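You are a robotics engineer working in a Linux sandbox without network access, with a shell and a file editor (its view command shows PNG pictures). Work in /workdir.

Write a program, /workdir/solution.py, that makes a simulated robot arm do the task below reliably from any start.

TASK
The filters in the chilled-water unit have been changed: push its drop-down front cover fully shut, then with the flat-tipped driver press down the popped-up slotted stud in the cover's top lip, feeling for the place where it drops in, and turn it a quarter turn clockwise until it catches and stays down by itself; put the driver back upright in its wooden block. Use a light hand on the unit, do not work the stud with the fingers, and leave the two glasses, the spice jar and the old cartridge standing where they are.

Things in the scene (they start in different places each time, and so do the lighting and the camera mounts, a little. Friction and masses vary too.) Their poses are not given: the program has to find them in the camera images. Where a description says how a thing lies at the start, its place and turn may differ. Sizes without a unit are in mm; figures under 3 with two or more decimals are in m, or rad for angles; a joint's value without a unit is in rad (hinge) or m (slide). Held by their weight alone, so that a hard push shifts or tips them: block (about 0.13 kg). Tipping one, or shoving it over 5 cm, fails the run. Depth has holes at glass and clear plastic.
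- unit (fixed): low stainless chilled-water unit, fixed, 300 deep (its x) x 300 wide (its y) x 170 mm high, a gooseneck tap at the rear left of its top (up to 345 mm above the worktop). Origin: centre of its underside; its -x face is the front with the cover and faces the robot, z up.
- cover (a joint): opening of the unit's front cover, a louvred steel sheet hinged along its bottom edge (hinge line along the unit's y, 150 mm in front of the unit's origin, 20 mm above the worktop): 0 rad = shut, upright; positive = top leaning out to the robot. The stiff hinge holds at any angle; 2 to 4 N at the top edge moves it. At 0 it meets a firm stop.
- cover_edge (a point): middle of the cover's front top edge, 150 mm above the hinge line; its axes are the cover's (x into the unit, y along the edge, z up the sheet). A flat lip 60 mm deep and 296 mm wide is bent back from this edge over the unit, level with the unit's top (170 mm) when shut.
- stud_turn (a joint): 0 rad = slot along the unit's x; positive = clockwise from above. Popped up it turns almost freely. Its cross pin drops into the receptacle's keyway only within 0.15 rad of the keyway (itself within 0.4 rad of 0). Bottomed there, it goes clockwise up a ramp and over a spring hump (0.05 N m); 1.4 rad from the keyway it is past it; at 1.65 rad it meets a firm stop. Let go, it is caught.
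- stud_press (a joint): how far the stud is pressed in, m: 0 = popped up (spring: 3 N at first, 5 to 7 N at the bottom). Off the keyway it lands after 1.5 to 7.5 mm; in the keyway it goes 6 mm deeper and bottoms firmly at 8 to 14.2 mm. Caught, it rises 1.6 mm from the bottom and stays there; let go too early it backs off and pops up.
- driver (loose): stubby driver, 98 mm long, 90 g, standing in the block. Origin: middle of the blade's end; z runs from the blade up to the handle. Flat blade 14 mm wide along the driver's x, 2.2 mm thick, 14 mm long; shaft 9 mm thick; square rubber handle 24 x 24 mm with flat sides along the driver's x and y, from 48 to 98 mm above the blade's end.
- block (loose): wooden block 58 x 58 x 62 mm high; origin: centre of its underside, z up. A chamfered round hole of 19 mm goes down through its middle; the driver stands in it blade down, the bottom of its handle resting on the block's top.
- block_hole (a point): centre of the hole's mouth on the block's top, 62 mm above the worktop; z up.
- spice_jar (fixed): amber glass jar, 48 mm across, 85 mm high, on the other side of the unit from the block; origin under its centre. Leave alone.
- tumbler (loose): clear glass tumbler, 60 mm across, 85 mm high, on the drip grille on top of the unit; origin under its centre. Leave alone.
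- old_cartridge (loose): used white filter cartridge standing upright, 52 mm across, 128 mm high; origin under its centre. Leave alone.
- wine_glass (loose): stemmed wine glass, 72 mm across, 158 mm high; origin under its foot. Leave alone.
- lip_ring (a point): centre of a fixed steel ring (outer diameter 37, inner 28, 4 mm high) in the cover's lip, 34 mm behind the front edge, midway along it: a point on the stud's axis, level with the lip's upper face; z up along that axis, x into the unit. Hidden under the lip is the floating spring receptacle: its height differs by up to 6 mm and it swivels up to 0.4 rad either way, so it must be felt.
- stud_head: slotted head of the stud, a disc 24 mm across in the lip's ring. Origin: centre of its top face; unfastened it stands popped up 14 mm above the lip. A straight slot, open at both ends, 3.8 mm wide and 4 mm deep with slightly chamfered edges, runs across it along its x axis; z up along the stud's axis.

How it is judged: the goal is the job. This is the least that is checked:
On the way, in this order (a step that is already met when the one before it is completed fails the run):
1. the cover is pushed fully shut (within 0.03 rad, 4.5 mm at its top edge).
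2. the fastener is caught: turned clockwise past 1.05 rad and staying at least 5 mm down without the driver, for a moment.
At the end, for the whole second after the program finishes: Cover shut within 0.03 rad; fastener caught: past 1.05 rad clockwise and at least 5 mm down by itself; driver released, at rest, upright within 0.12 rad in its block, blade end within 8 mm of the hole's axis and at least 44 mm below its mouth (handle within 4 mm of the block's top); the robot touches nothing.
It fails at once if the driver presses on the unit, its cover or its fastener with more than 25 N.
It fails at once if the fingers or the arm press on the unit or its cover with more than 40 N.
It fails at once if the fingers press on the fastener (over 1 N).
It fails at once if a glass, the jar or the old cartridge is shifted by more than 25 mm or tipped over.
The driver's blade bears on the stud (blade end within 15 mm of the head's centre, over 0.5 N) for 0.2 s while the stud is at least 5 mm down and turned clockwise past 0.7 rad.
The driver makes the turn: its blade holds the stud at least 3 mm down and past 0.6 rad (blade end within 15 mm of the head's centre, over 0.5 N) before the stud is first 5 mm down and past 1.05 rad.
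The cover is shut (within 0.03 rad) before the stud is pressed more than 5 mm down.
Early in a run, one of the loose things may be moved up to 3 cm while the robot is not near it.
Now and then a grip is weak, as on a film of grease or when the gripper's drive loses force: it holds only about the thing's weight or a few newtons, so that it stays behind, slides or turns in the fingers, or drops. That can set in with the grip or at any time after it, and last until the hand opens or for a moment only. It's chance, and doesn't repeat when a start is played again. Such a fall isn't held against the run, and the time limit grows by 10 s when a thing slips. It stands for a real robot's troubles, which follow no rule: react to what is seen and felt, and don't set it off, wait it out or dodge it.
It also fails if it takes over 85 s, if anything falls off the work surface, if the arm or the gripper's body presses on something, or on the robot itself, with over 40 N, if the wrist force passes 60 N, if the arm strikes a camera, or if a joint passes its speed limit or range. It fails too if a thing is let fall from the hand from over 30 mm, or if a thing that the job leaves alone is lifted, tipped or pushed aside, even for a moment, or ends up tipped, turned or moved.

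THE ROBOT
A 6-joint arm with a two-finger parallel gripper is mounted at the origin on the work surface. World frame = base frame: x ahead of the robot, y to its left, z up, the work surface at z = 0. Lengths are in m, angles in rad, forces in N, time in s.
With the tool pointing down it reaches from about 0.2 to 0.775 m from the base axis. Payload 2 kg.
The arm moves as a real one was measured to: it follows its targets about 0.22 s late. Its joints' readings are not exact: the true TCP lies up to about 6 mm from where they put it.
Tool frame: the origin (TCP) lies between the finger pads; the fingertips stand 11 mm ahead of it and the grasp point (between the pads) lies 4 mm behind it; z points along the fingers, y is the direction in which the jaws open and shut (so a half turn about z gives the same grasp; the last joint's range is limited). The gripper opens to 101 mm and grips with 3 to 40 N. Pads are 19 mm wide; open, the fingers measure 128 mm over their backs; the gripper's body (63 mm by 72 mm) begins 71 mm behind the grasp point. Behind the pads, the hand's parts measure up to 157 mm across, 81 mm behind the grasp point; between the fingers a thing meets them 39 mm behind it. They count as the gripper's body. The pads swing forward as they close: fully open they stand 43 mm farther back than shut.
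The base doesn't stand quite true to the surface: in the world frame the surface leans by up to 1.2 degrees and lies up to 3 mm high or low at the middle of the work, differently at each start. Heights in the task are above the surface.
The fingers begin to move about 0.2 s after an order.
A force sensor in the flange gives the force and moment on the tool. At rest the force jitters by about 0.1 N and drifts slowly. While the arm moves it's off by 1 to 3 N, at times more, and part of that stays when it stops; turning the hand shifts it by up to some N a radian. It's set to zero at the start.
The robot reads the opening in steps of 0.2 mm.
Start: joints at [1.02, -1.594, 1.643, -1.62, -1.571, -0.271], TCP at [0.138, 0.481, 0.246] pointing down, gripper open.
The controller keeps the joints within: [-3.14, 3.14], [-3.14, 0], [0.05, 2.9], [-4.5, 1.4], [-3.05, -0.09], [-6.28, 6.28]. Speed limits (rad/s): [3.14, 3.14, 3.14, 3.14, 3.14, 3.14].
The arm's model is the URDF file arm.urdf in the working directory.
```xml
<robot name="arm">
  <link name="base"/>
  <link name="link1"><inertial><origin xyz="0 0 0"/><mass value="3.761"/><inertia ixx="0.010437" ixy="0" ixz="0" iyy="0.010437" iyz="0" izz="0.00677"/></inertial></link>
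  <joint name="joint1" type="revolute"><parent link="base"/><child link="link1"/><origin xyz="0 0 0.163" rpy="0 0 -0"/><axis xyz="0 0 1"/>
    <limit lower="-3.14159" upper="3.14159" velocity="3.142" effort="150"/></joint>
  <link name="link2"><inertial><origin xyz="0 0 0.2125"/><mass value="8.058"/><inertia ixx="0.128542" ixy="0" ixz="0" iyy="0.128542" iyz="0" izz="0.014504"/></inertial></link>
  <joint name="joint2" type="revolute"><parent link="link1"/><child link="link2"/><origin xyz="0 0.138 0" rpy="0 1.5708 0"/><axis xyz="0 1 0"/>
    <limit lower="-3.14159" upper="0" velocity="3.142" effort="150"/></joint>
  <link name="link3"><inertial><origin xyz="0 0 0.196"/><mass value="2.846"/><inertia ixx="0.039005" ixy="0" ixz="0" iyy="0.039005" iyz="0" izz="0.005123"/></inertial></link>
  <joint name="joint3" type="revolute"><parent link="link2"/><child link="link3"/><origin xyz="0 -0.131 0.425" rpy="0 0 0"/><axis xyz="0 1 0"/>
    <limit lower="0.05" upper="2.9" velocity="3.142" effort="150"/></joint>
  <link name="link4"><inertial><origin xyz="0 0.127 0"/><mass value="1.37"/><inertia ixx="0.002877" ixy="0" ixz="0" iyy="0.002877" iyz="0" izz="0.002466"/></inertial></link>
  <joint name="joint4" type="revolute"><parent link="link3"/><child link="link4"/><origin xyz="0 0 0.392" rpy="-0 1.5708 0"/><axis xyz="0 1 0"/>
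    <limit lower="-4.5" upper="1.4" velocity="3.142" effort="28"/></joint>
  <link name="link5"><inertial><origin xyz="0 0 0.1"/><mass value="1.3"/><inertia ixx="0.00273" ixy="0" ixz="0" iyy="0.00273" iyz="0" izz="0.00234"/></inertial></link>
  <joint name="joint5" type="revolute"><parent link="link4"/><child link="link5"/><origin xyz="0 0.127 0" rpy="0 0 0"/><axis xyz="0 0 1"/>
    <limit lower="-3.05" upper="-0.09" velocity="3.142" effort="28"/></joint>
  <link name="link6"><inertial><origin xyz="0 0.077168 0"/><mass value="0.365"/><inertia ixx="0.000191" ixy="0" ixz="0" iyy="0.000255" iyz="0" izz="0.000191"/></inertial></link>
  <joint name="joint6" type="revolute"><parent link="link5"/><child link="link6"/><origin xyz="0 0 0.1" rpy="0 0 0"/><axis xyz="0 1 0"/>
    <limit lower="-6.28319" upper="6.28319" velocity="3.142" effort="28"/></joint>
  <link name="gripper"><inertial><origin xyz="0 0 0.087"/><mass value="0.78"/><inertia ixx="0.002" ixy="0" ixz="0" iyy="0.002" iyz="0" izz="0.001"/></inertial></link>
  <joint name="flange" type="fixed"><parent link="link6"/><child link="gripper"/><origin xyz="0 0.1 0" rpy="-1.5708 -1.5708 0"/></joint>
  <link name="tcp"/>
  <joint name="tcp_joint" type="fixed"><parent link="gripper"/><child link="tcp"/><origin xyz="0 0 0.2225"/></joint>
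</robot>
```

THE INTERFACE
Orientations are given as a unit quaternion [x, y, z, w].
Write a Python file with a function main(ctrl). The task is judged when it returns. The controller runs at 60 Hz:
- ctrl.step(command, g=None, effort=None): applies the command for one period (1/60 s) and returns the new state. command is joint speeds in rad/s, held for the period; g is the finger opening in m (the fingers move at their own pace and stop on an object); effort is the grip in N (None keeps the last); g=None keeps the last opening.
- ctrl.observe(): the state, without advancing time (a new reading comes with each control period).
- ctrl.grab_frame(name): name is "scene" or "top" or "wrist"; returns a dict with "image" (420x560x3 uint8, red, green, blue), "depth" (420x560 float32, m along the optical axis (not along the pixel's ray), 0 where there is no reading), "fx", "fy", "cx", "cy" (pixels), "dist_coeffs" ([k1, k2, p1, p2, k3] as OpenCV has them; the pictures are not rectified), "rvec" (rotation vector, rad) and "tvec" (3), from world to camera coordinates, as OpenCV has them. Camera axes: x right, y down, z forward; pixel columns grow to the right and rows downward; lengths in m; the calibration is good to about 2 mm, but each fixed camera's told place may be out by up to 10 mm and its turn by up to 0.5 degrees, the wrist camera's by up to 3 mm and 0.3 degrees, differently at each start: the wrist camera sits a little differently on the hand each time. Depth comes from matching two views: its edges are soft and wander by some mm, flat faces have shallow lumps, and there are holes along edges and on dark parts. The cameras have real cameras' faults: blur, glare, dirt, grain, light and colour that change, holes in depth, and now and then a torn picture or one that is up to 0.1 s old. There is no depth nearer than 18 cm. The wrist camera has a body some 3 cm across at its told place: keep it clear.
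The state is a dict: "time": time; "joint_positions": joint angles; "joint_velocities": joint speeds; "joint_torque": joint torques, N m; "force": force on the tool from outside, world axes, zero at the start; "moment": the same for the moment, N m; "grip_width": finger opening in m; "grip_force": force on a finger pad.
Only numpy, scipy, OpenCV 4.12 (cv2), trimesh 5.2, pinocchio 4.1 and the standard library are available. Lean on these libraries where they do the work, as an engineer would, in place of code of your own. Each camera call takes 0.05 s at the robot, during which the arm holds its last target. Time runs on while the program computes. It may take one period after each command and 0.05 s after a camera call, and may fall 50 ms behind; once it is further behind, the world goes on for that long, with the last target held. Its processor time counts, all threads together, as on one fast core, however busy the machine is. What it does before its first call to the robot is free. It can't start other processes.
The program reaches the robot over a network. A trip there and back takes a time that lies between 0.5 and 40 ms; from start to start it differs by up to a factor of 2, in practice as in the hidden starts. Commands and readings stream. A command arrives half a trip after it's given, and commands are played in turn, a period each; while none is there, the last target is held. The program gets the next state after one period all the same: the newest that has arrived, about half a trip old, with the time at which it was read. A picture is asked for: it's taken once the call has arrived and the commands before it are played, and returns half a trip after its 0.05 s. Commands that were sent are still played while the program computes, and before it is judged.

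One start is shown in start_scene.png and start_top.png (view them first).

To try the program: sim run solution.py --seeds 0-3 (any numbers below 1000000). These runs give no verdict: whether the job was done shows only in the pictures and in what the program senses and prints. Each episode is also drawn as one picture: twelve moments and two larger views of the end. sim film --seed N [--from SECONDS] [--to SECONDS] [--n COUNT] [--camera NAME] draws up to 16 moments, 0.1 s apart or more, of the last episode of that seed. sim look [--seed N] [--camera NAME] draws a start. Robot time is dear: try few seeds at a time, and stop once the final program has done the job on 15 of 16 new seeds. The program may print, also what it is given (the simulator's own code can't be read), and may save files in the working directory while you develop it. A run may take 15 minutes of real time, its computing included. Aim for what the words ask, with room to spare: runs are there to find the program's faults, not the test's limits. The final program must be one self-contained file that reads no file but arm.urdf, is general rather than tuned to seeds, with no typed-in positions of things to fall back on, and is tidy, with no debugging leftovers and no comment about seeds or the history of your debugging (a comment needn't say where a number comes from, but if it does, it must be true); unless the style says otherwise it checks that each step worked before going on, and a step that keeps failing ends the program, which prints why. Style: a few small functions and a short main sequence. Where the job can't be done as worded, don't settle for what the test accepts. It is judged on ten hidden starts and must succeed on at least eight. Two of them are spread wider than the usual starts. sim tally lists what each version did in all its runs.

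View /workdir/start_scene.png

View /workdir/start_top.png

```bash
cd /workdir; ls -la; sim --help; nproc; which python python3; python3 -c "import matplotlib"
```

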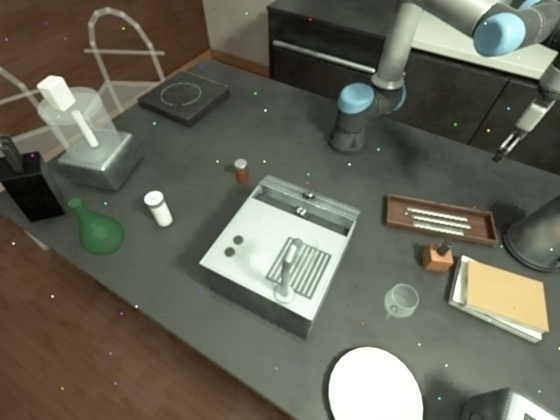

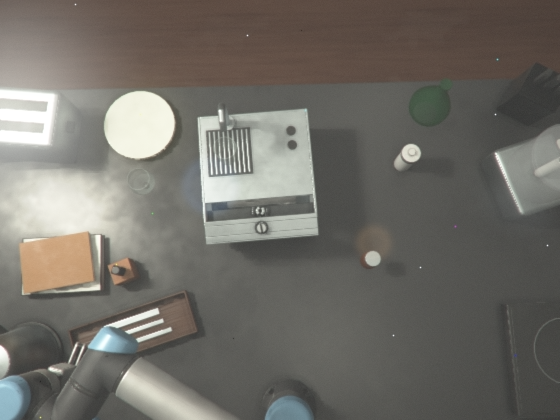

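```text
total 540
drwxr-xr-x  3 agent agent   4096 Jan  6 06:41 .
drwxr-xr-x 23 root  root    4096 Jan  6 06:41 ..
-rw-r--r--  1 agent agent   2854 Jan  1  1970 arm.urdf
drwxr-xr-x  2 agent agent   4096 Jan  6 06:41 pics
-rw-r--r--  1 agent agent 264005 Jan  1  1970 start_scene.png
-rw-r--r--  1 agent agent 267452 Jan  1  1970 start_top.png
usage: sim [-h] {run,look,film,tally} ...

positional arguments:
  {run,look,film,tally}

options:
  -h, --help            show this help message and exit
4
/bin/python
/bin/python3
Traceback (most recent call last):
  File "<string>", line 1, in <module>
    import matplotlib
ModuleNotFoundError: No module named 'matplotlib'
```

```bash
cd /workdir; sim run --help; sim look --help; sim film --help; sim tally; ls pics; python3 -c "import pinocchio, cv2, scipy; print(pinocchio.__version__, scipy.__version__)"
```

```text
usage: sim run [-h] [--seeds SEEDS] [--film] program

positional arguments:
  program

options:
  -h, --help     show this help message and exit
  --seeds SEEDS
  --film
usage: sim look [-h] [--seed SEED] [--camera CAMERA]

options:
  -h, --help       show this help message and exit
  --seed SEED
  --camera CAMERA
usage: sim film [-h] [--seed SEED] [--from START] [--to STOP] [--n N]
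                [--camera CAMERA]

options:
  -h, --help       show this help message and exit
  --seed SEED
  --from START
  --to STOP
  --n N
  --camera CAMERA
no runs yet
4.1.0 1.16.1
```

```bash
cd /workdir; mkdir -p dev data; cat > dev/cap.py <<'E'
import numpy as np, pickle, time, os
def main(ctrl):
    s=ctrl.observe(); print(s)
    out={'s':s}
    for n in ['scene','top','wrist']:
        out[n]=[ctrl.grab_frame(n) for _ in range(3)]
        print(n,{k:v for k,v in out[n][0].items() if k not in('image','depth')})
    print(ctrl.observe()['time'], os.getcwd())
    i=len(os.listdir('data'))
    pickle.dump(out,open(f'data/start{i}.pkl','wb'))
E
time sim run dev/cap.py --seeds 0-5; ls data pics
```

```text
seed 0: ran (1.77 s)
  peaks (forces smoothed over 0.04 s; joint_speed as a share of its limit): {'wrist_N': 0.03, 'joint_speed': 0.0}
  printed:
    {'time': 0.0, 'joint_positions': array([ 1.019688, -1.5939  ,  1.643412, -1.6203  , -1.5708  , -0.27132 ]), 'joint_velocities': array([ 0.00044704, -0.00017046, -0.00042004, -0.00049581, -0.00017023,
           -0.00033411]), 'joint_torque': array([ 2.08899673e-02, -2.17010173e+01, -2.24834727e+01, -2.39536427e+00,
           -9.33420278e-03,  5.47498344e-03]), 'force': array([0., 0., 0.]), 'moment': array([-5.30276971e-05, -7.46116640e-04,  4.51333715e-04]), 'grip_force': 0.0, 'grip_width': 0.100786}
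    scene {'fx': 305.9816666666667, 'fy': 305.795, 'cx': 280.67833333333334, 'cy': 213.79333333333335, 'dist_coeffs': array([0., 0., 0., 0., 0.]), 'rvec': array([ 1.35638012,  2.33303134, -0.76119151]), 'tvec': array([ 0.24227073, -0.30241299,  1.29161661])}
    top {'fx': 535.85, 'fy': 535.85, 'cx': 279.5, 'cy': 207.28333333333333, 'dist_coeffs': array([0.0297, 0.    , 0.    , 0.    , 0.    ]), 'rvec': array([ 2.1089793 , -2.13253166,  0.18543368]), 'tvec': array([0.0102763 , 0.56697086, 1.4567966 ])}
    wrist {'fx': 381.00125, 'fy': 380.02125, 'cx': 272.28125, 'cy': 211.915, 'dist_coeffs': array([-0.05274,  0.05876,  0.00074,  0.00044, -0.01921]), 'rvec': array([-2.69449018,  0.37878505,  0.08093932]), 'tvec': array([0.00566593, 0.37248117, 0.61716834])}
    0.4667 /workdir
seed 1: ran (1.77 s)
  peaks (forces smoothed over 0.04 s; joint_speed as a share of its limit): {'wrist_N': 0.02, 'joint_speed': 0.0}
  printed:
    {'time': 0.0, 'joint_positions': array([ 1.0197  , -1.5939  ,  1.6434  , -1.620312, -1.5708  , -0.271296]), 'joint_velocities': array([ 2.33846299e-05,  6.69745526e-05, -7.59671022e-04,  3.38315752e-04,
            7.27288185e-04,  4.01308681e-04]), 'joint_torque': array([-4.41793179e-01, -2.09276137e+01, -2.25268380e+01, -2.42562386e+00,
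           -7.32918664e-03,  1.25827055e-02]), 'force': array([0., 0., 0.]), 'moment': array([0.00864792, 0.00576494, 0.00325863]), 'grip_force': 0.0, 'grip_width': 0.100786}
    scene {'fx': 305.9816666666667, 'fy': 305.795, 'cx': 280.67833333333334, 'cy': 213.79333333333335, 'dist_coeffs': array([0., 0., 0., 0., 0.]), 'rvec': array([ 1.40307958,  2.26988745, -0.78151196]), 'tvec': array([ 0.21200851, -0.3191623 ,  1.26891576])}
    top {'fx': 535.85, 'fy': 535.85, 'cx': 279.5, 'cy': 207.28333333333333, 'dist_coeffs': array([0.0297, 0.    , 0.    , 0.    , 0.    ]), 'rvec': array([ 2.10616005, -2.14955577,  0.18091747]), 'tvec': array([0.03829983, 0.55878875, 1.4806995 ])}
    wrist {'fx': 381.00125, 'fy': 380.02125, 'cx': 272.28125, 'cy': 211.915, 'dist_coeffs': array([-0.05274,  0.05876,  0.00074,  0.00044, -0.01921]), 'rvec': array([-2.69449039,  0.37878467,  0.08093926]), 'tvec': array([0.00566306, 0.37248103, 0.61716815])}
    0.4667 /workdir
seed 2: ran (1.77 s)
  peaks (forces smoothed over 0.04 s; joint_speed as a share of its limit): {'wrist_N': 0.01, 'joint_speed': 0.0}
  printed:
    {'time': 0.0, 'joint_positions': array([ 1.019712, -1.593888,  1.643412, -1.6203  , -1.570812, -0.271284]), 'joint_velocities': array([-2.53830720e-04, -2.98797393e-04, -5.90272138e-05,  6.28977677e-04,
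            3.10616129e-04, -6.86716299e-04]), 'joint_torque': array([ 1.31641787e-01, -2.19124154e+01, -2.24708834e+01, -2.38782825e+00,
           -4.94739102e-03, -9.80139801e-03]), 'force': array([0., 0., 0.]), 'moment': array([-0.00013276,  0.00125635,  0.00094741]), 'grip_force': 0.0, 'grip_width': 0.100786}
    scene {'fx': 305.9816666666667, 'fy': 305.795, 'cx': 280.67833333333334, 'cy': 213.79333333333335, 'dist_coeffs': array([0., 0., 0., 0., 0.]), 'rvec': array([ 1.36492506,  2.33367116, -0.79094572]), 'tvec': array([ 0.26285392, -0.31625082,  1.28534266])}
    top {'fx': 535.85, 'fy': 535.85, 'cx': 279.5, 'cy': 207.28333333333333, 'dist_coeffs': array([0.0297, 0.    , 0.    , 0.    , 0.    ]), 'rvec': array([ 2.13806894, -2.10737556,  0.21298103]), 'tvec': array([-0.00235128,  0.57224798,  1.477176  ])}
    wrist {'fx': 381.00125, 'fy': 380.02125, 'cx': 272.28125, 'cy': 211.915, 'dist_coeffs': array([-0.05274,  0.05876,  0.00074,  0.00044, -0.01921]), 'rvec': array([-2.69449041,  0.37878456,  0.08093914]), 'tvec': array([0.00565668, 0.37248172, 0.61716987])}
    0.4667 /workdir
seed 3: ran (1.77 s)
  peaks (forces smoothed over 0.04 s; joint_speed as a share of its limit): {'wrist_N': 0.02, 'joint_speed': 0.0}
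  printed:
    {'time': 0.0, 'joint_positions': array([ 1.019712, -1.5939  ,  1.6434  , -1.6203  , -1.570776, -0.271296]), 'joint_velocities': array([-0.00018718,  0.00016006,  0.00075288, -0.00027526,  0.00057676,
           -0.00013566]), 'joint_torque': array([ 5.33260346e-01, -2.19943318e+01, -2.24672353e+01, -2.36997029e+00,
            3.26952886e-02, -1.96813827e-03]), 'force': array([0., 0., 0.]), 'moment': array([-0.00680802,  0.00106632,  0.00518993]), 'grip_force': 0.0, 'grip_width': 0.100786}
    scene {'fx': 305.9816666666667, 'fy': 305.795, 'cx': 280.67833333333334, 'cy': 213.79333333333335, 'dist_coeffs': array([0., 0., 0., 0., 0.]), 'rvec': array([ 1.39509864,  2.33613212, -0.77782649]), 'tvec': array([ 0.25722666, -0.32737339,  1.27511986])}
    top {'fx': 535.85, 'fy': 535.85, 'cx': 279.5, 'cy': 207.28333333333333, 'dist_coeffs': array([0.0297, 0.    , 0.    , 0.    , 0.    ]), 'rvec': array([ 2.14542884, -2.0971958 ,  0.18528692]), 'tvec': array([0.0143695 , 0.5434012 , 1.47915292])}
    wrist {'fx': 381.00125, 'fy': 380.02125, 'cx': 272.28125, 'cy': 211.915, 'dist_coeffs': array([-0.05274,  0.05876,  0.00074,  0.00044, -0.01921]), 'rvec': array([-2.69449044,  0.37878474,  0.08093911]), 'tvec': array([0.00566296, 0.37248089, 0.617168  ])}
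    0.4667 /workdir
seed 4: ran (1.77 s)
  peaks (forces smoothed over 0.04 s; joint_speed as a share of its limit): {'wrist_N': 0.02, 'joint_speed': 0.0}
  printed:
    {'time': 0.0, 'joint_positions': array([ 1.0197  , -1.593888,  1.643412, -1.620288, -1.570788, -0.271296]), 'joint_velocities': array([ 0.00031846,  0.00046677, -0.00016992, -0.00037334, -0.00023228,
           -0.00012368]), 'joint_torque': array([-3.24522595e-01, -2.09691535e+01, -2.25372070e+01, -2.42194999e+00,
           -2.39187821e-02, -7.47327745e-03]), 'force': array([0., 0., 0.]), 'moment': array([ 0.00120769, -0.00225878,  0.01057   ]), 'grip_force': 0.0, 'grip_width': 0.100786}
    scene {'fx': 305.9816666666667, 'fy': 305.795, 'cx': 280.67833333333334, 'cy': 213.79333333333335, 'dist_coeffs': array([0., 0., 0., 0., 0.]), 'rvec': array([ 1.38600663,  2.2718984 , -0.82509441]), 'tvec': array([ 0.20931026, -0.28624342,  1.31298919])}
    top {'fx': 535.85, 'fy': 535.85, 'cx': 279.5, 'cy': 207.28333333333333, 'dist_coeffs': array([0.0297, 0.    , 0.    , 0.    , 0.    ]), 'rvec': array([ 2.13236316, -2.11455332,  0.18315968]), 'tvec': array([0.02099067, 0.56298002, 1.48197353])}
    wrist {'fx': 381.00125, 'fy': 380.02125, 'cx': 272.28125, 'cy': 211.915, 'dist_coeffs': array([-0.05274,  0.05876,  0.00074,  0.00044, -0.01921]), 'rvec': array([-2.69449028,  0.37878471,  0.08093916]), 'tvec': array([0.00566402, 0.37248085, 0.61716802])}
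    0.4667 /workdir
seed 5: ran (1.77 s)
  peaks (forces smoothed over 0.04 s; joint_speed as a share of its limit): {'wrist_N': 0.03, 'joint_speed': 0.0}
  printed:
    {'time': 0.0, 'joint_positions': array([ 1.019712, -1.5939  ,  1.6434  , -1.620312, -1.570788, -0.27132 ]), 'joint_velocities': array([ 0.00019216,  0.0007211 , -0.00057324, -0.00041584,  0.00011943,
            0.00012719]), 'joint_torque': array([ 3.52685081e-02, -2.19806058e+01, -2.24853900e+01, -2.37503327e+00,
           -2.92138094e-02,  6.32368079e-03]), 'force': array([0., 0., 0.]), 'moment': array([-0.01017247, -0.00357777, -0.00086785]), 'grip_force': 0.0, 'grip_width': 0.100786}
    scene {'fx': 305.9816666666667, 'fy': 305.795, 'cx': 280.67833333333334, 'cy': 213.79333333333335, 'dist_coeffs': array([0., 0., 0., 0., 0.]), 'rvec': array([ 1.32775314,  2.3463084 , -0.76291807]), 'tvec': array([ 0.27347623, -0.30383345,  1.27683175])}
    top {'fx': 535.85, 'fy': 535.85, 'cx': 279.5, 'cy': 207.28333333333333, 'dist_coeffs': array([0.0297, 0.    , 0.    , 0.    , 0.    ]), 'rvec': array([ 2.104666  , -2.14531579,  0.19045577]), 'tvec': array([0.01668726, 0.55408802, 1.46494329])}
    wrist {'fx': 381.00125, 'fy': 380.02125, 'cx': 272.28125, 'cy': 211.915, 'dist_coeffs': array([-0.05274,  0.05876,  0.00074,  0.00044, -0.01921]), 'rvec': array([-2.69449046,  0.37878491,  0.08093918]), 'tvec': array([0.00565841, 0.37248184, 0.61716981])}
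    0.475 /workdir
6 run
data:
start0.pkl
start1.pkl
start2.pkl
start3.pkl
start4.pkl
start5.pkl

pics:

real	0m29.904s
user	0m0.048s
sys	0m0.004s
```

```bash
cd /workdir; cat > dev/common.py <<'E'
import numpy as np, cv2, pickle
from scipy.spatial.transform import Rotation as Rot
def cloud(f):
    K=np.array([[f['fx'],0,f['cx']],[0,f['fy'],f['cy']],[0,0,1]])
    v,u=np.mgrid[:420,:560]
    xy=cv2.undistortPoints(np.stack([u,v],-1).reshape(-1,1,2).astype(np.float32),K,f['dist_coeffs']).reshape(420,560,2)
    P=np.dstack([xy,np.ones((420,560))])*f['depth'][...,None]
    R=cv2.Rodrigues(f['rvec'])[0]
    return (P-f['tvec'])@R
def zimg(f,lo=-.02,hi=.25):
    P=cloud(f); z=np.clip((P[...,2]-lo)/(hi-lo),0,1)
    c=cv2.applyColorMap((z*255).astype(np.uint8),cv2.COLORMAP_TURBO); c[f['depth']==0]=0
    return c
def bgr(f): return f['image'][...,::-1].copy()
E
cat > dev/v1.py <<'E'
from common import *
for g in range(2):
  rows=[]
  for i in range(3*g,3*g+3):
    d=pickle.load(open(f'data/start{i}.pkl','rb'))
    rows.append(np.hstack([bgr(d['top'][0]),zimg(d['top'][0]),zimg(d['scene'][0])]))
  cv2.imwrite(f'pics/a{g}.png',np.vstack(rows))
d=pickle.load(open(f'data/start0.pkl','rb'))
cv2.imwrite('pics/w.png',np.vstack([np.hstack([bgr(d['wrist'][0]),zimg(d['wrist'][0])]) for d in [pickle.load(open(f'data/start{i}.pkl','rb')) for i in range(3)]]))
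import pinocchio as pin
m=pin.buildModelFromUrdf('arm.urdf'); D=m.createData(); pin.framesForwardKinematics(m,D,d['s']['joint_positions']); T=D.oMf[m.getFrameId('tcp')]; print(T)
for n in ['scene','top','wrist']:
  f=d[n][0]; R=cv2.Rodrigues(f['rvec'])[0]; C=pin.SE3(R.T,-R.T@f['tvec']); print(n,C)
print(T.inverse()*C)
E
python dev/v1.py
```

View /workdir/pics/a0.png

View /workdir/pics/a1.png

View /workdir/pics/w.png

```text
  R =
    0.276149     0.961115 -1.57105e-05
    0.961115    -0.276149  6.49958e-06
  1.9084e-06 -1.68945e-05           -1
  p = 0.138058 0.480557 0.245989

scene   R =
 -0.477507   0.710022  -0.517547
  0.878554   0.378216  -0.291711
-0.0113768  -0.593988  -0.804394
  p =   1.0152 0.269797 0.834169

top   R =
  0.0233579   -0.983027     0.18197
  -0.999704  -0.0217299   0.0109354
-0.00679561   -0.182171   -0.983243
  p =   0.264681 0.00999817    1.55346

wrist   R =
   0.961263   -0.251418   -0.112974
  -0.275634   -0.876286   -0.395157
0.000352596    0.410989    -0.91164
  p = 0.157928 0.571839 0.409547

  R =
0.000535863   -0.911639   -0.410991
          1 0.000336657 0.000557076
-0.00036949   -0.410991    0.911639
  p =  0.0932206 -0.0061121  -0.163558
```

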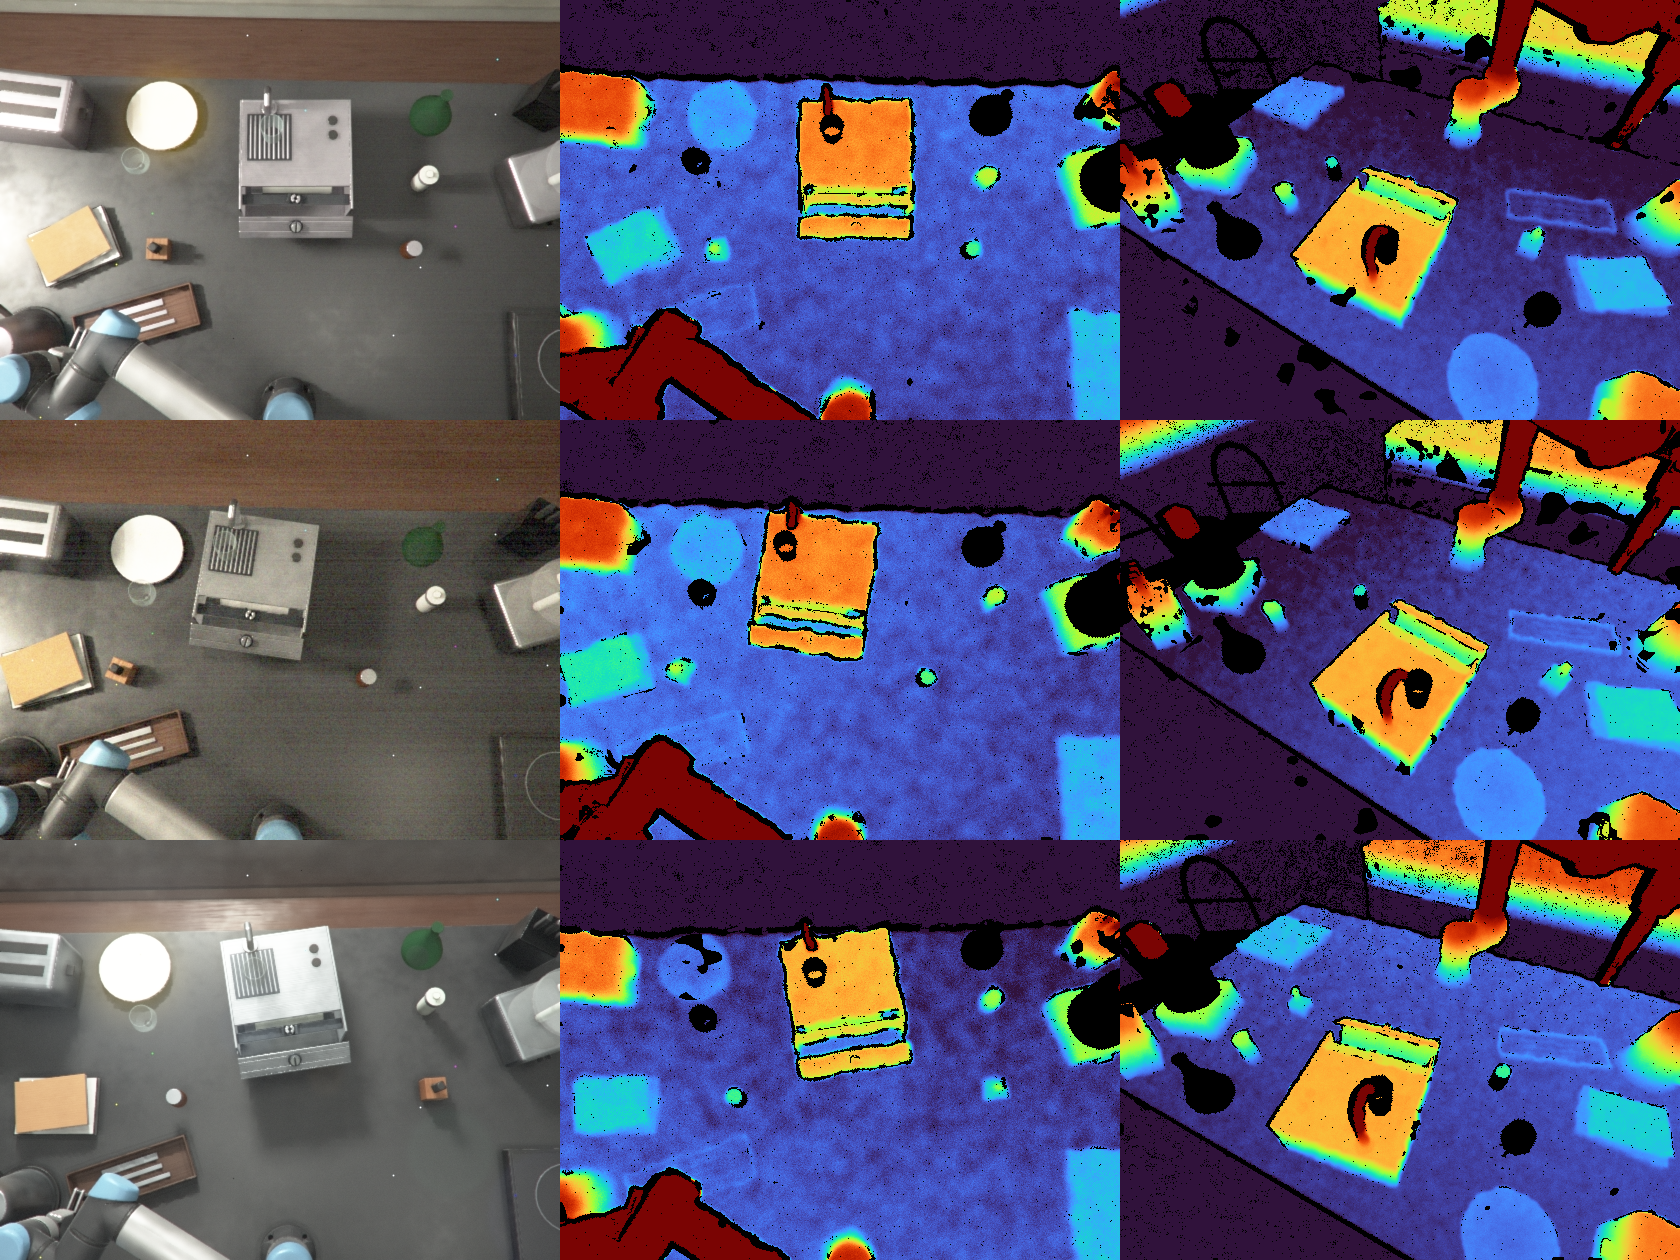

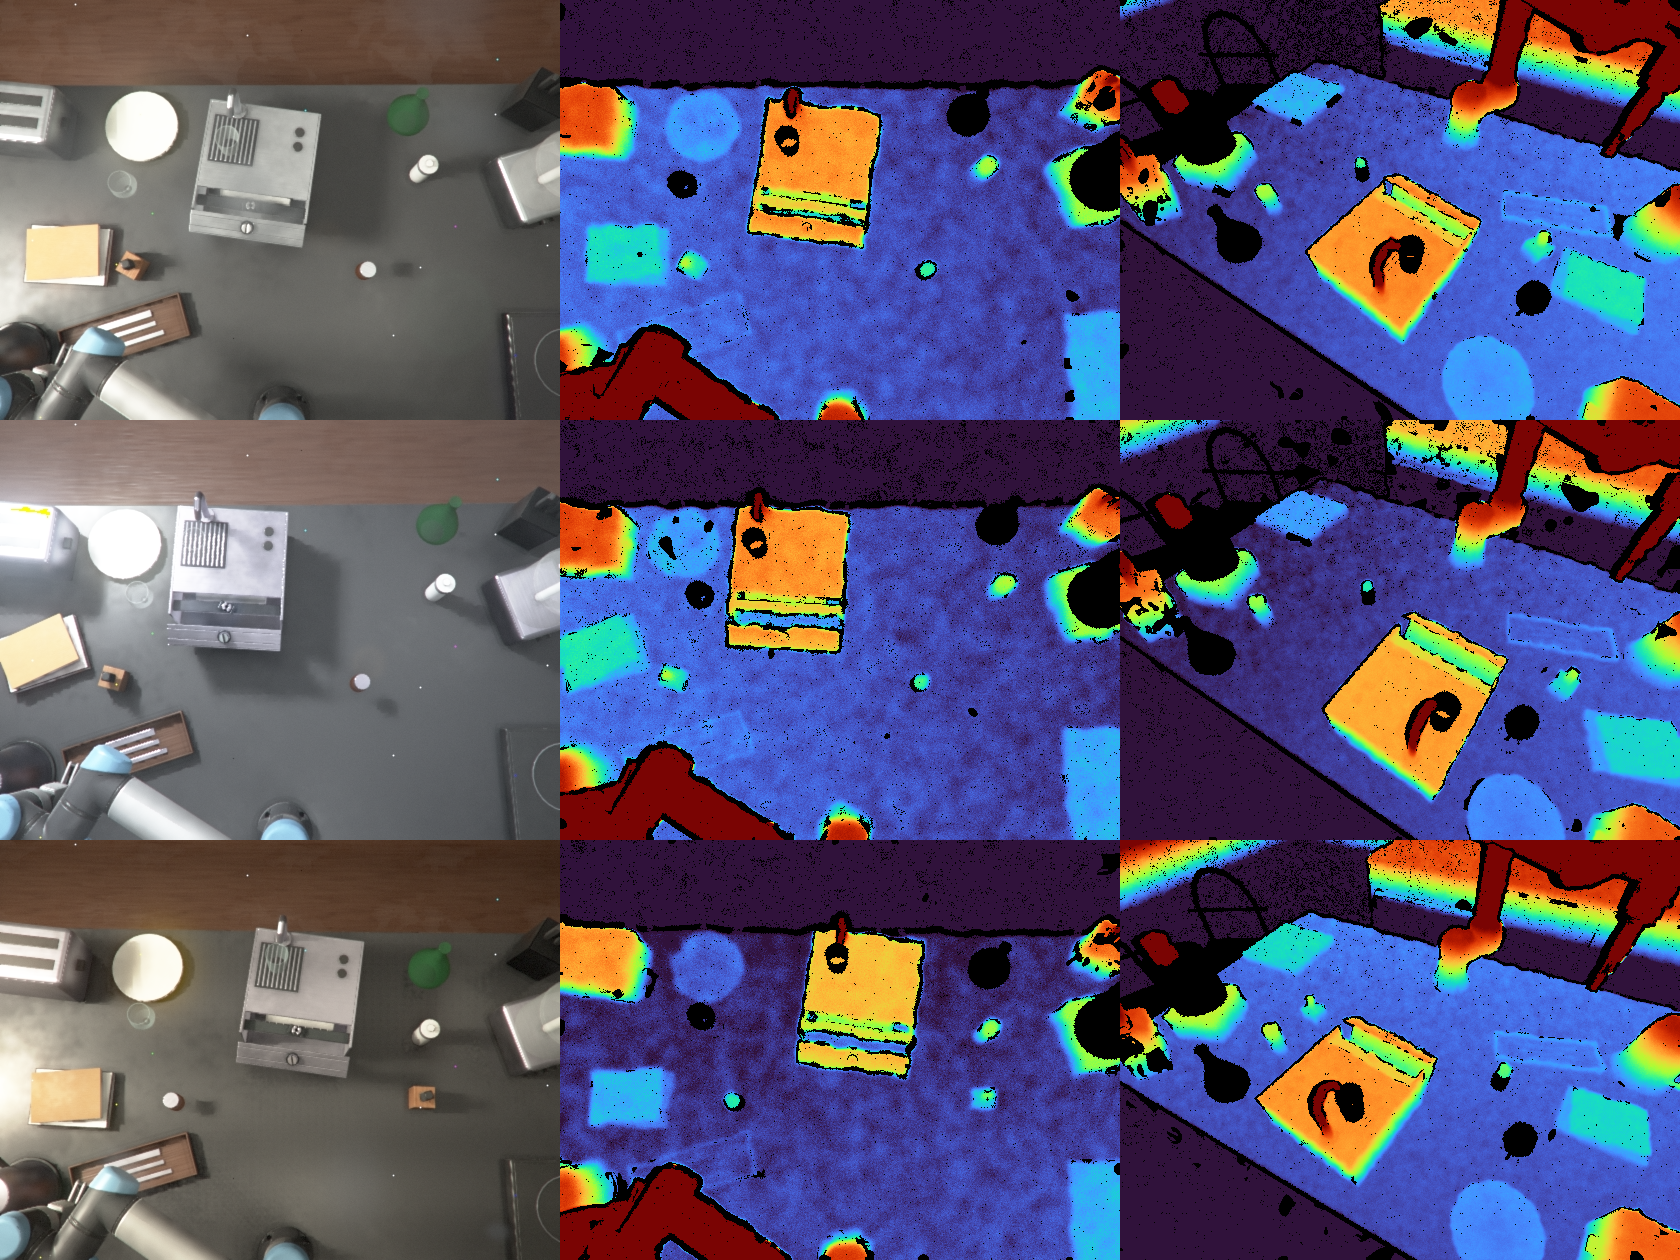

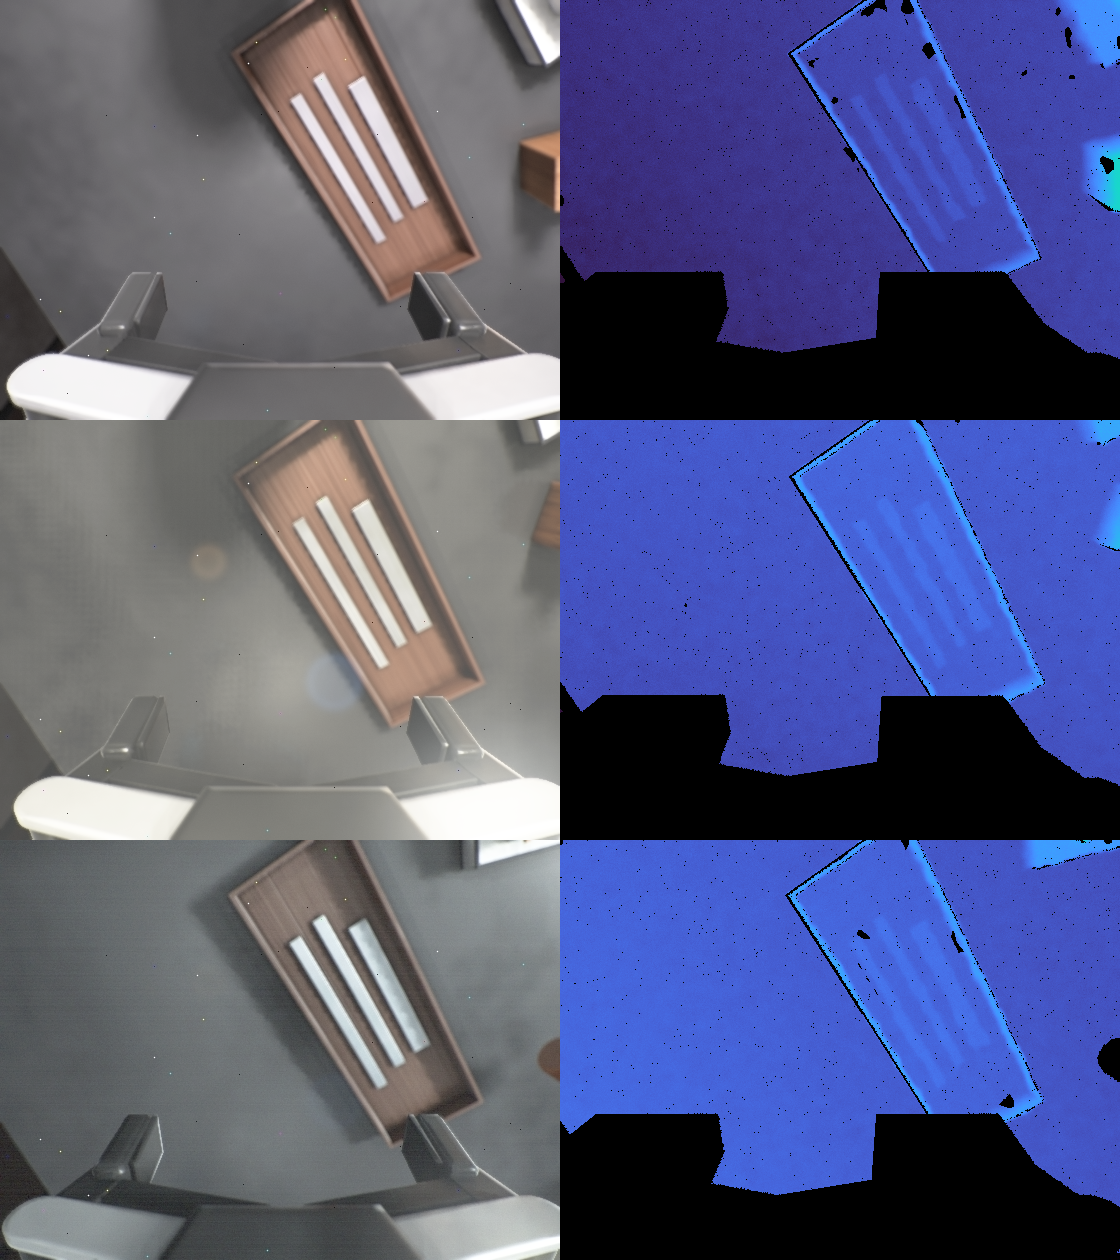

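```bash
cd /workdir; cat > dev/base.py <<'E'
import cv2
import numpy as np
import pinocchio as pin
from scipy import ndimage, optimize
from scipy.spatial.transform import Rotation

cv2.setNumThreads(1)
DT = 1 / 60
DOWN = np.diag([1.0, -1.0, -1.0])

def pose(x=0.0, y=0.0, z=0.0, yaw=0.0):
    return pin.SE3(pin.rpy.rpyToMatrix(0, 0, yaw), np.array([x, y, z], float))

def hand(x, y, z, yaw, pitch=0.0):
    return pin.SE3(pin.rpy.rpyToMatrix(0, pitch, yaw) @ DOWN, np.array([x, y, z], float))

def apply(T, points):
    return points @ T.rotation.T + T.translation

def wrap(a, period=2*np.pi):
    return (a + period / 2) % period - period / 2

class Arm:
    def __init__(self, ctrl):
        self.model = pin.buildModelFromUrdf("arm.urdf")
        self.data = self.model.createData()
        self.tcp = self.model.getFrameId("tcp")
        self.ctrl = ctrl
        self.state = ctrl.observe()
        self.q = np.array(self.state["joint_positions"])
    def fk(self, q):
        pin.framesForwardKinematics(self.model, self.data, q)
        return self.data.oMf[self.tcp].copy()
    def ik(self, T, q):
        for _ in range(50):
            err = pin.log6(self.fk(q).actInv(T)).vector
            if np.abs(err).max() < 1e-6:
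                return q
            dq = np.linalg.solve(pin.computeFrameJacobian(self.model, self.data, q, self.tcp), err)
            q = q + dq / max(1, np.abs(dq).max() / 0.4)
        raise RuntimeError("out of reach")
    def step(self, q=None, **grip):
        v = np.zeros(6) if q is None else (q - self.q) / DT
        v /= max(1, np.abs(v).max() / 2.6)
        self.q = self.q + v * DT
        self.state = self.ctrl.step(v, **grip)
    def wait(self, t, **grip):
        for _ in range(round(t / DT)):
            self.step(**grip)
    def move(self, T, speed=0.35, spin=1.5):
        A = self.fk(self.q)
        w = pin.log3(A.rotation.T @ T.rotation); d = T.translation - A.translation
        n = int(max(np.linalg.norm(d) / speed, np.linalg.norm(w) / spin) * 1.5 / DT) + 15
        for s in np.arange(1, n + 1) / n:
            s = s * s * (3 - 2 * s)
            self.step(self.ik(pin.SE3(A.rotation @ pin.exp3(s * w), A.translation + s * d), self.q))

class View:
    def __init__(self, f):
        self.image, self.depth = f["image"], f["depth"]
        self.K = np.array([[f["fx"], 0, f["cx"]], [0, f["fy"], f["cy"]], [0, 0, 1]])
        self.dist = np.asarray(f["dist_coeffs"], float)
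        self.pose = pin.SE3(cv2.Rodrigues(np.asarray(f["rvec"], float))[0], np.asarray(f["tvec"], float)).inverse()
    def rays(self, pixels):
        xy = cv2.undistortPoints(np.asarray(pixels, float).reshape(-1, 1, 2), self.K, self.dist)[:, 0]
        return np.c_[xy, np.ones(len(xy))]
    def cloud(self, frame=pin.SE3.Identity(), step=2):
        v, u = np.nonzero(self.depth[::step, ::step])
        v, u = v * step, u * step
        return apply(frame.actInv(self.pose), self.rays(np.c_[u, v]) * self.depth[v, u, None]), self.image[v, u]

def level(points, frame, z, bands):
    """frame tilted and lifted so that the plane near height z lies at z."""
    for band in bands:
        p = apply(frame.inverse(), points)
        p = p[np.abs(p[:, 2] - z) < band]
        a, b, c = np.linalg.lstsq(np.c_[p[:, :2], np.ones(len(p))], p[:, 2] - z, rcond=None)[0]
        frame = frame * pose(z=z+c) * pin.SE3(pin.exp3(np.array([b, -a, 0])), np.zeros(3)) * pose(z=-z)
    return frame

def largest_patch(xy, cell):
    ij = ((xy - xy.min(0)) / cell).astype(int)
    grid = np.zeros(ij.max(0) + 1, bool)
    grid[tuple(ij.T)] = True
    labels = ndimage.label(ndimage.binary_opening(grid,np.ones((3,3))))[0][tuple(ij.T)]
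    return labels == np.bincount(labels[labels>0]).argmax()

def survey(view):
    p, rgb = view.cloud(step=1)
    r = np.hypot(p[:, 0], p[:, 1])
    keep = (r < 0.95) & (p[:, 0] > 0.1) & (np.abs(p[:, 1]) < 0.58) & (p[:,2]>-0.05)
    p, rgb = p[keep], rgb[keep]
    table = level(p[::7], pose(), 0, (0.03, 0.012, 0.006))
    p = apply(table.inverse(), p)
    top = p[np.abs(p[:, 2] - 0.17) < 0.012, :2]
    plate = top[largest_patch(top, 0.005)]
    centre, _, angle = cv2.minAreaRect(plate.astype(np.float32))
    yaw = wrap(np.radians(angle), np.pi / 2)
    unit = pose(*centre, 0, yaw)
    rear = np.percentile(apply(unit.inverse(), np.c_[plate, plate[:,0]*0])[:, 0], 99.3)
    unit = unit * pose(x=rear - 0.15)
    u = apply(unit.inverse(), p)
    lip = u[(np.abs(u[:, 1]) < 0.13) & (u[:, 0] < -0.1) & (u[:, 0] > -0.32) & (u[:, 2] > 0.09) & (u[:, 2] < 0.2)]
    opening = np.arcsin(np.clip((-0.15 - np.percentile(lip[:, 0], 2)) / 0.15, 0, 1))
    # block
    cell = 0.004; lo = p[:, :2].min(0)
    ij = tuple(((p[:, :2] - lo) / cell).astype(int).T)
    shape = [k.max()+1 for k in ij]
    def share(mask, r0, r1):
        k = np.hypot(*np.mgrid[-16:17, -16:17]) * cell
        k = ((k >= r0) & (k < r1)).astype(np.float32)
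        out = []
        for w in (mask, np.ones(len(p))):
            out.append(cv2.filter2D(np.bincount(np.ravel_multi_index(ij, shape), w, shape[0]*shape[1]).reshape(shape).astype(np.float32), -1, k))
        return out[0] / (out[1] + 5)
    c = rgb.astype(float)
    wood = (c[:, 0] - c[:, 2]) / (c.sum(1) + 1) > 0.08
    h = p[:, 2]
    score = share(wood & (np.abs(h - 0.065) < 0.018), 0.012, 0.028) * share(h > 0.072, 0, 0.014) * share(h < 0.035, 0.044, 0.06)
    best = np.array(np.unravel_index(score.argmax(), shape))
    s2=score.copy(); s2[max(best[0]-12,0):best[0]+12,max(best[1]-12,0):best[1]+12]=0
    print('block score',score.max(),s2.max())
    return table * unit, opening, table * pose(*(lo + (best + 0.5) * cell))
E
cat > dev/t1.py <<'E'
from base import *
import pickle,time
for i in range(6):
    d=pickle.load(open(f'data/start{i}.pkl','rb'))
    for f in d['top'][:2]:
        t=time.time(); U,o,B=survey(View(f)); print(i,U.translation.round(3),pin.rpy.matrixToRpy(U.rotation).round(3),round(o,2),B.translation.round(3),time.time()-t)
E
python dev/t1.py
```

```text
block score 0.71923935 0.010298016
0 [ 0.66 -0.01  0.01] [ 0.002 -0.017  0.002] 0.4 [0.414 0.366 0.007] 0.1565556526184082
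block score 0.72123283 0.015384754
0 [ 0.658 -0.01   0.01 ] [ 0.002 -0.017  0.04 ] 0.38 [0.418 0.366 0.007] 0.11531782150268555
block score 0.7347621 0.054219324
1 [0.693 0.073 0.012] [ 0.016 -0.005 -0.106] 0.38 [0.446 0.45  0.016] 0.11941003799438477
block score 0.7129882 0.040274795
1 [0.693 0.075 0.012] [ 0.018 -0.006 -0.112] 0.37 [0.442 0.446 0.017] 0.10795927047729492
block score 0.66608334 0.0014165522
2 [ 0.694  0.016 -0.005] [0.011 0.018 0.146] 0.44 [ 0.435 -0.406 -0.003] 0.10848474502563477
block score 0.7077735 0.012278632
2 [ 0.695  0.018 -0.005] [0.01  0.018 0.126] 0.46 [ 0.435 -0.406 -0.004] 0.10527467727661133
block score 0.71940345 0.0003458565
3 [0.665 0.065 0.004] [ 0.014  0.006 -0.128] 0.32 [0.413 0.414 0.01 ] 0.11794281005859375
block score 0.6388337 0.0006732095
3 [0.666 0.066 0.005] [ 0.014  0.006 -0.154] 0.33 [0.413 0.414 0.011] 0.1208946704864502
block score 0.59902316 0.00113505
4 [0.7   0.14  0.007] [ 0.019  0.004 -0.055] 0.44 [0.424 0.474 0.014] 0.09404993057250977
block score 0.49780214 5.0221546e-17
4 [0.701 0.142 0.008] [ 0.019  0.002 -0.069] 0.44 [0.425 0.474 0.014] 0.11844491958618164
block score 0.6943681 0.032406338
5 [ 0.703 -0.035 -0.011] [-0.004  0.017 -0.115] 0.44 [ 0.423 -0.382 -0.006] 0.09567761421203613
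block score 0.702461 0.023354588
5 [ 0.703 -0.034 -0.011] [-0.004  0.017 -0.125] 0.45 [ 0.423 -0.382 -0.006] 0.12686967849731445
```

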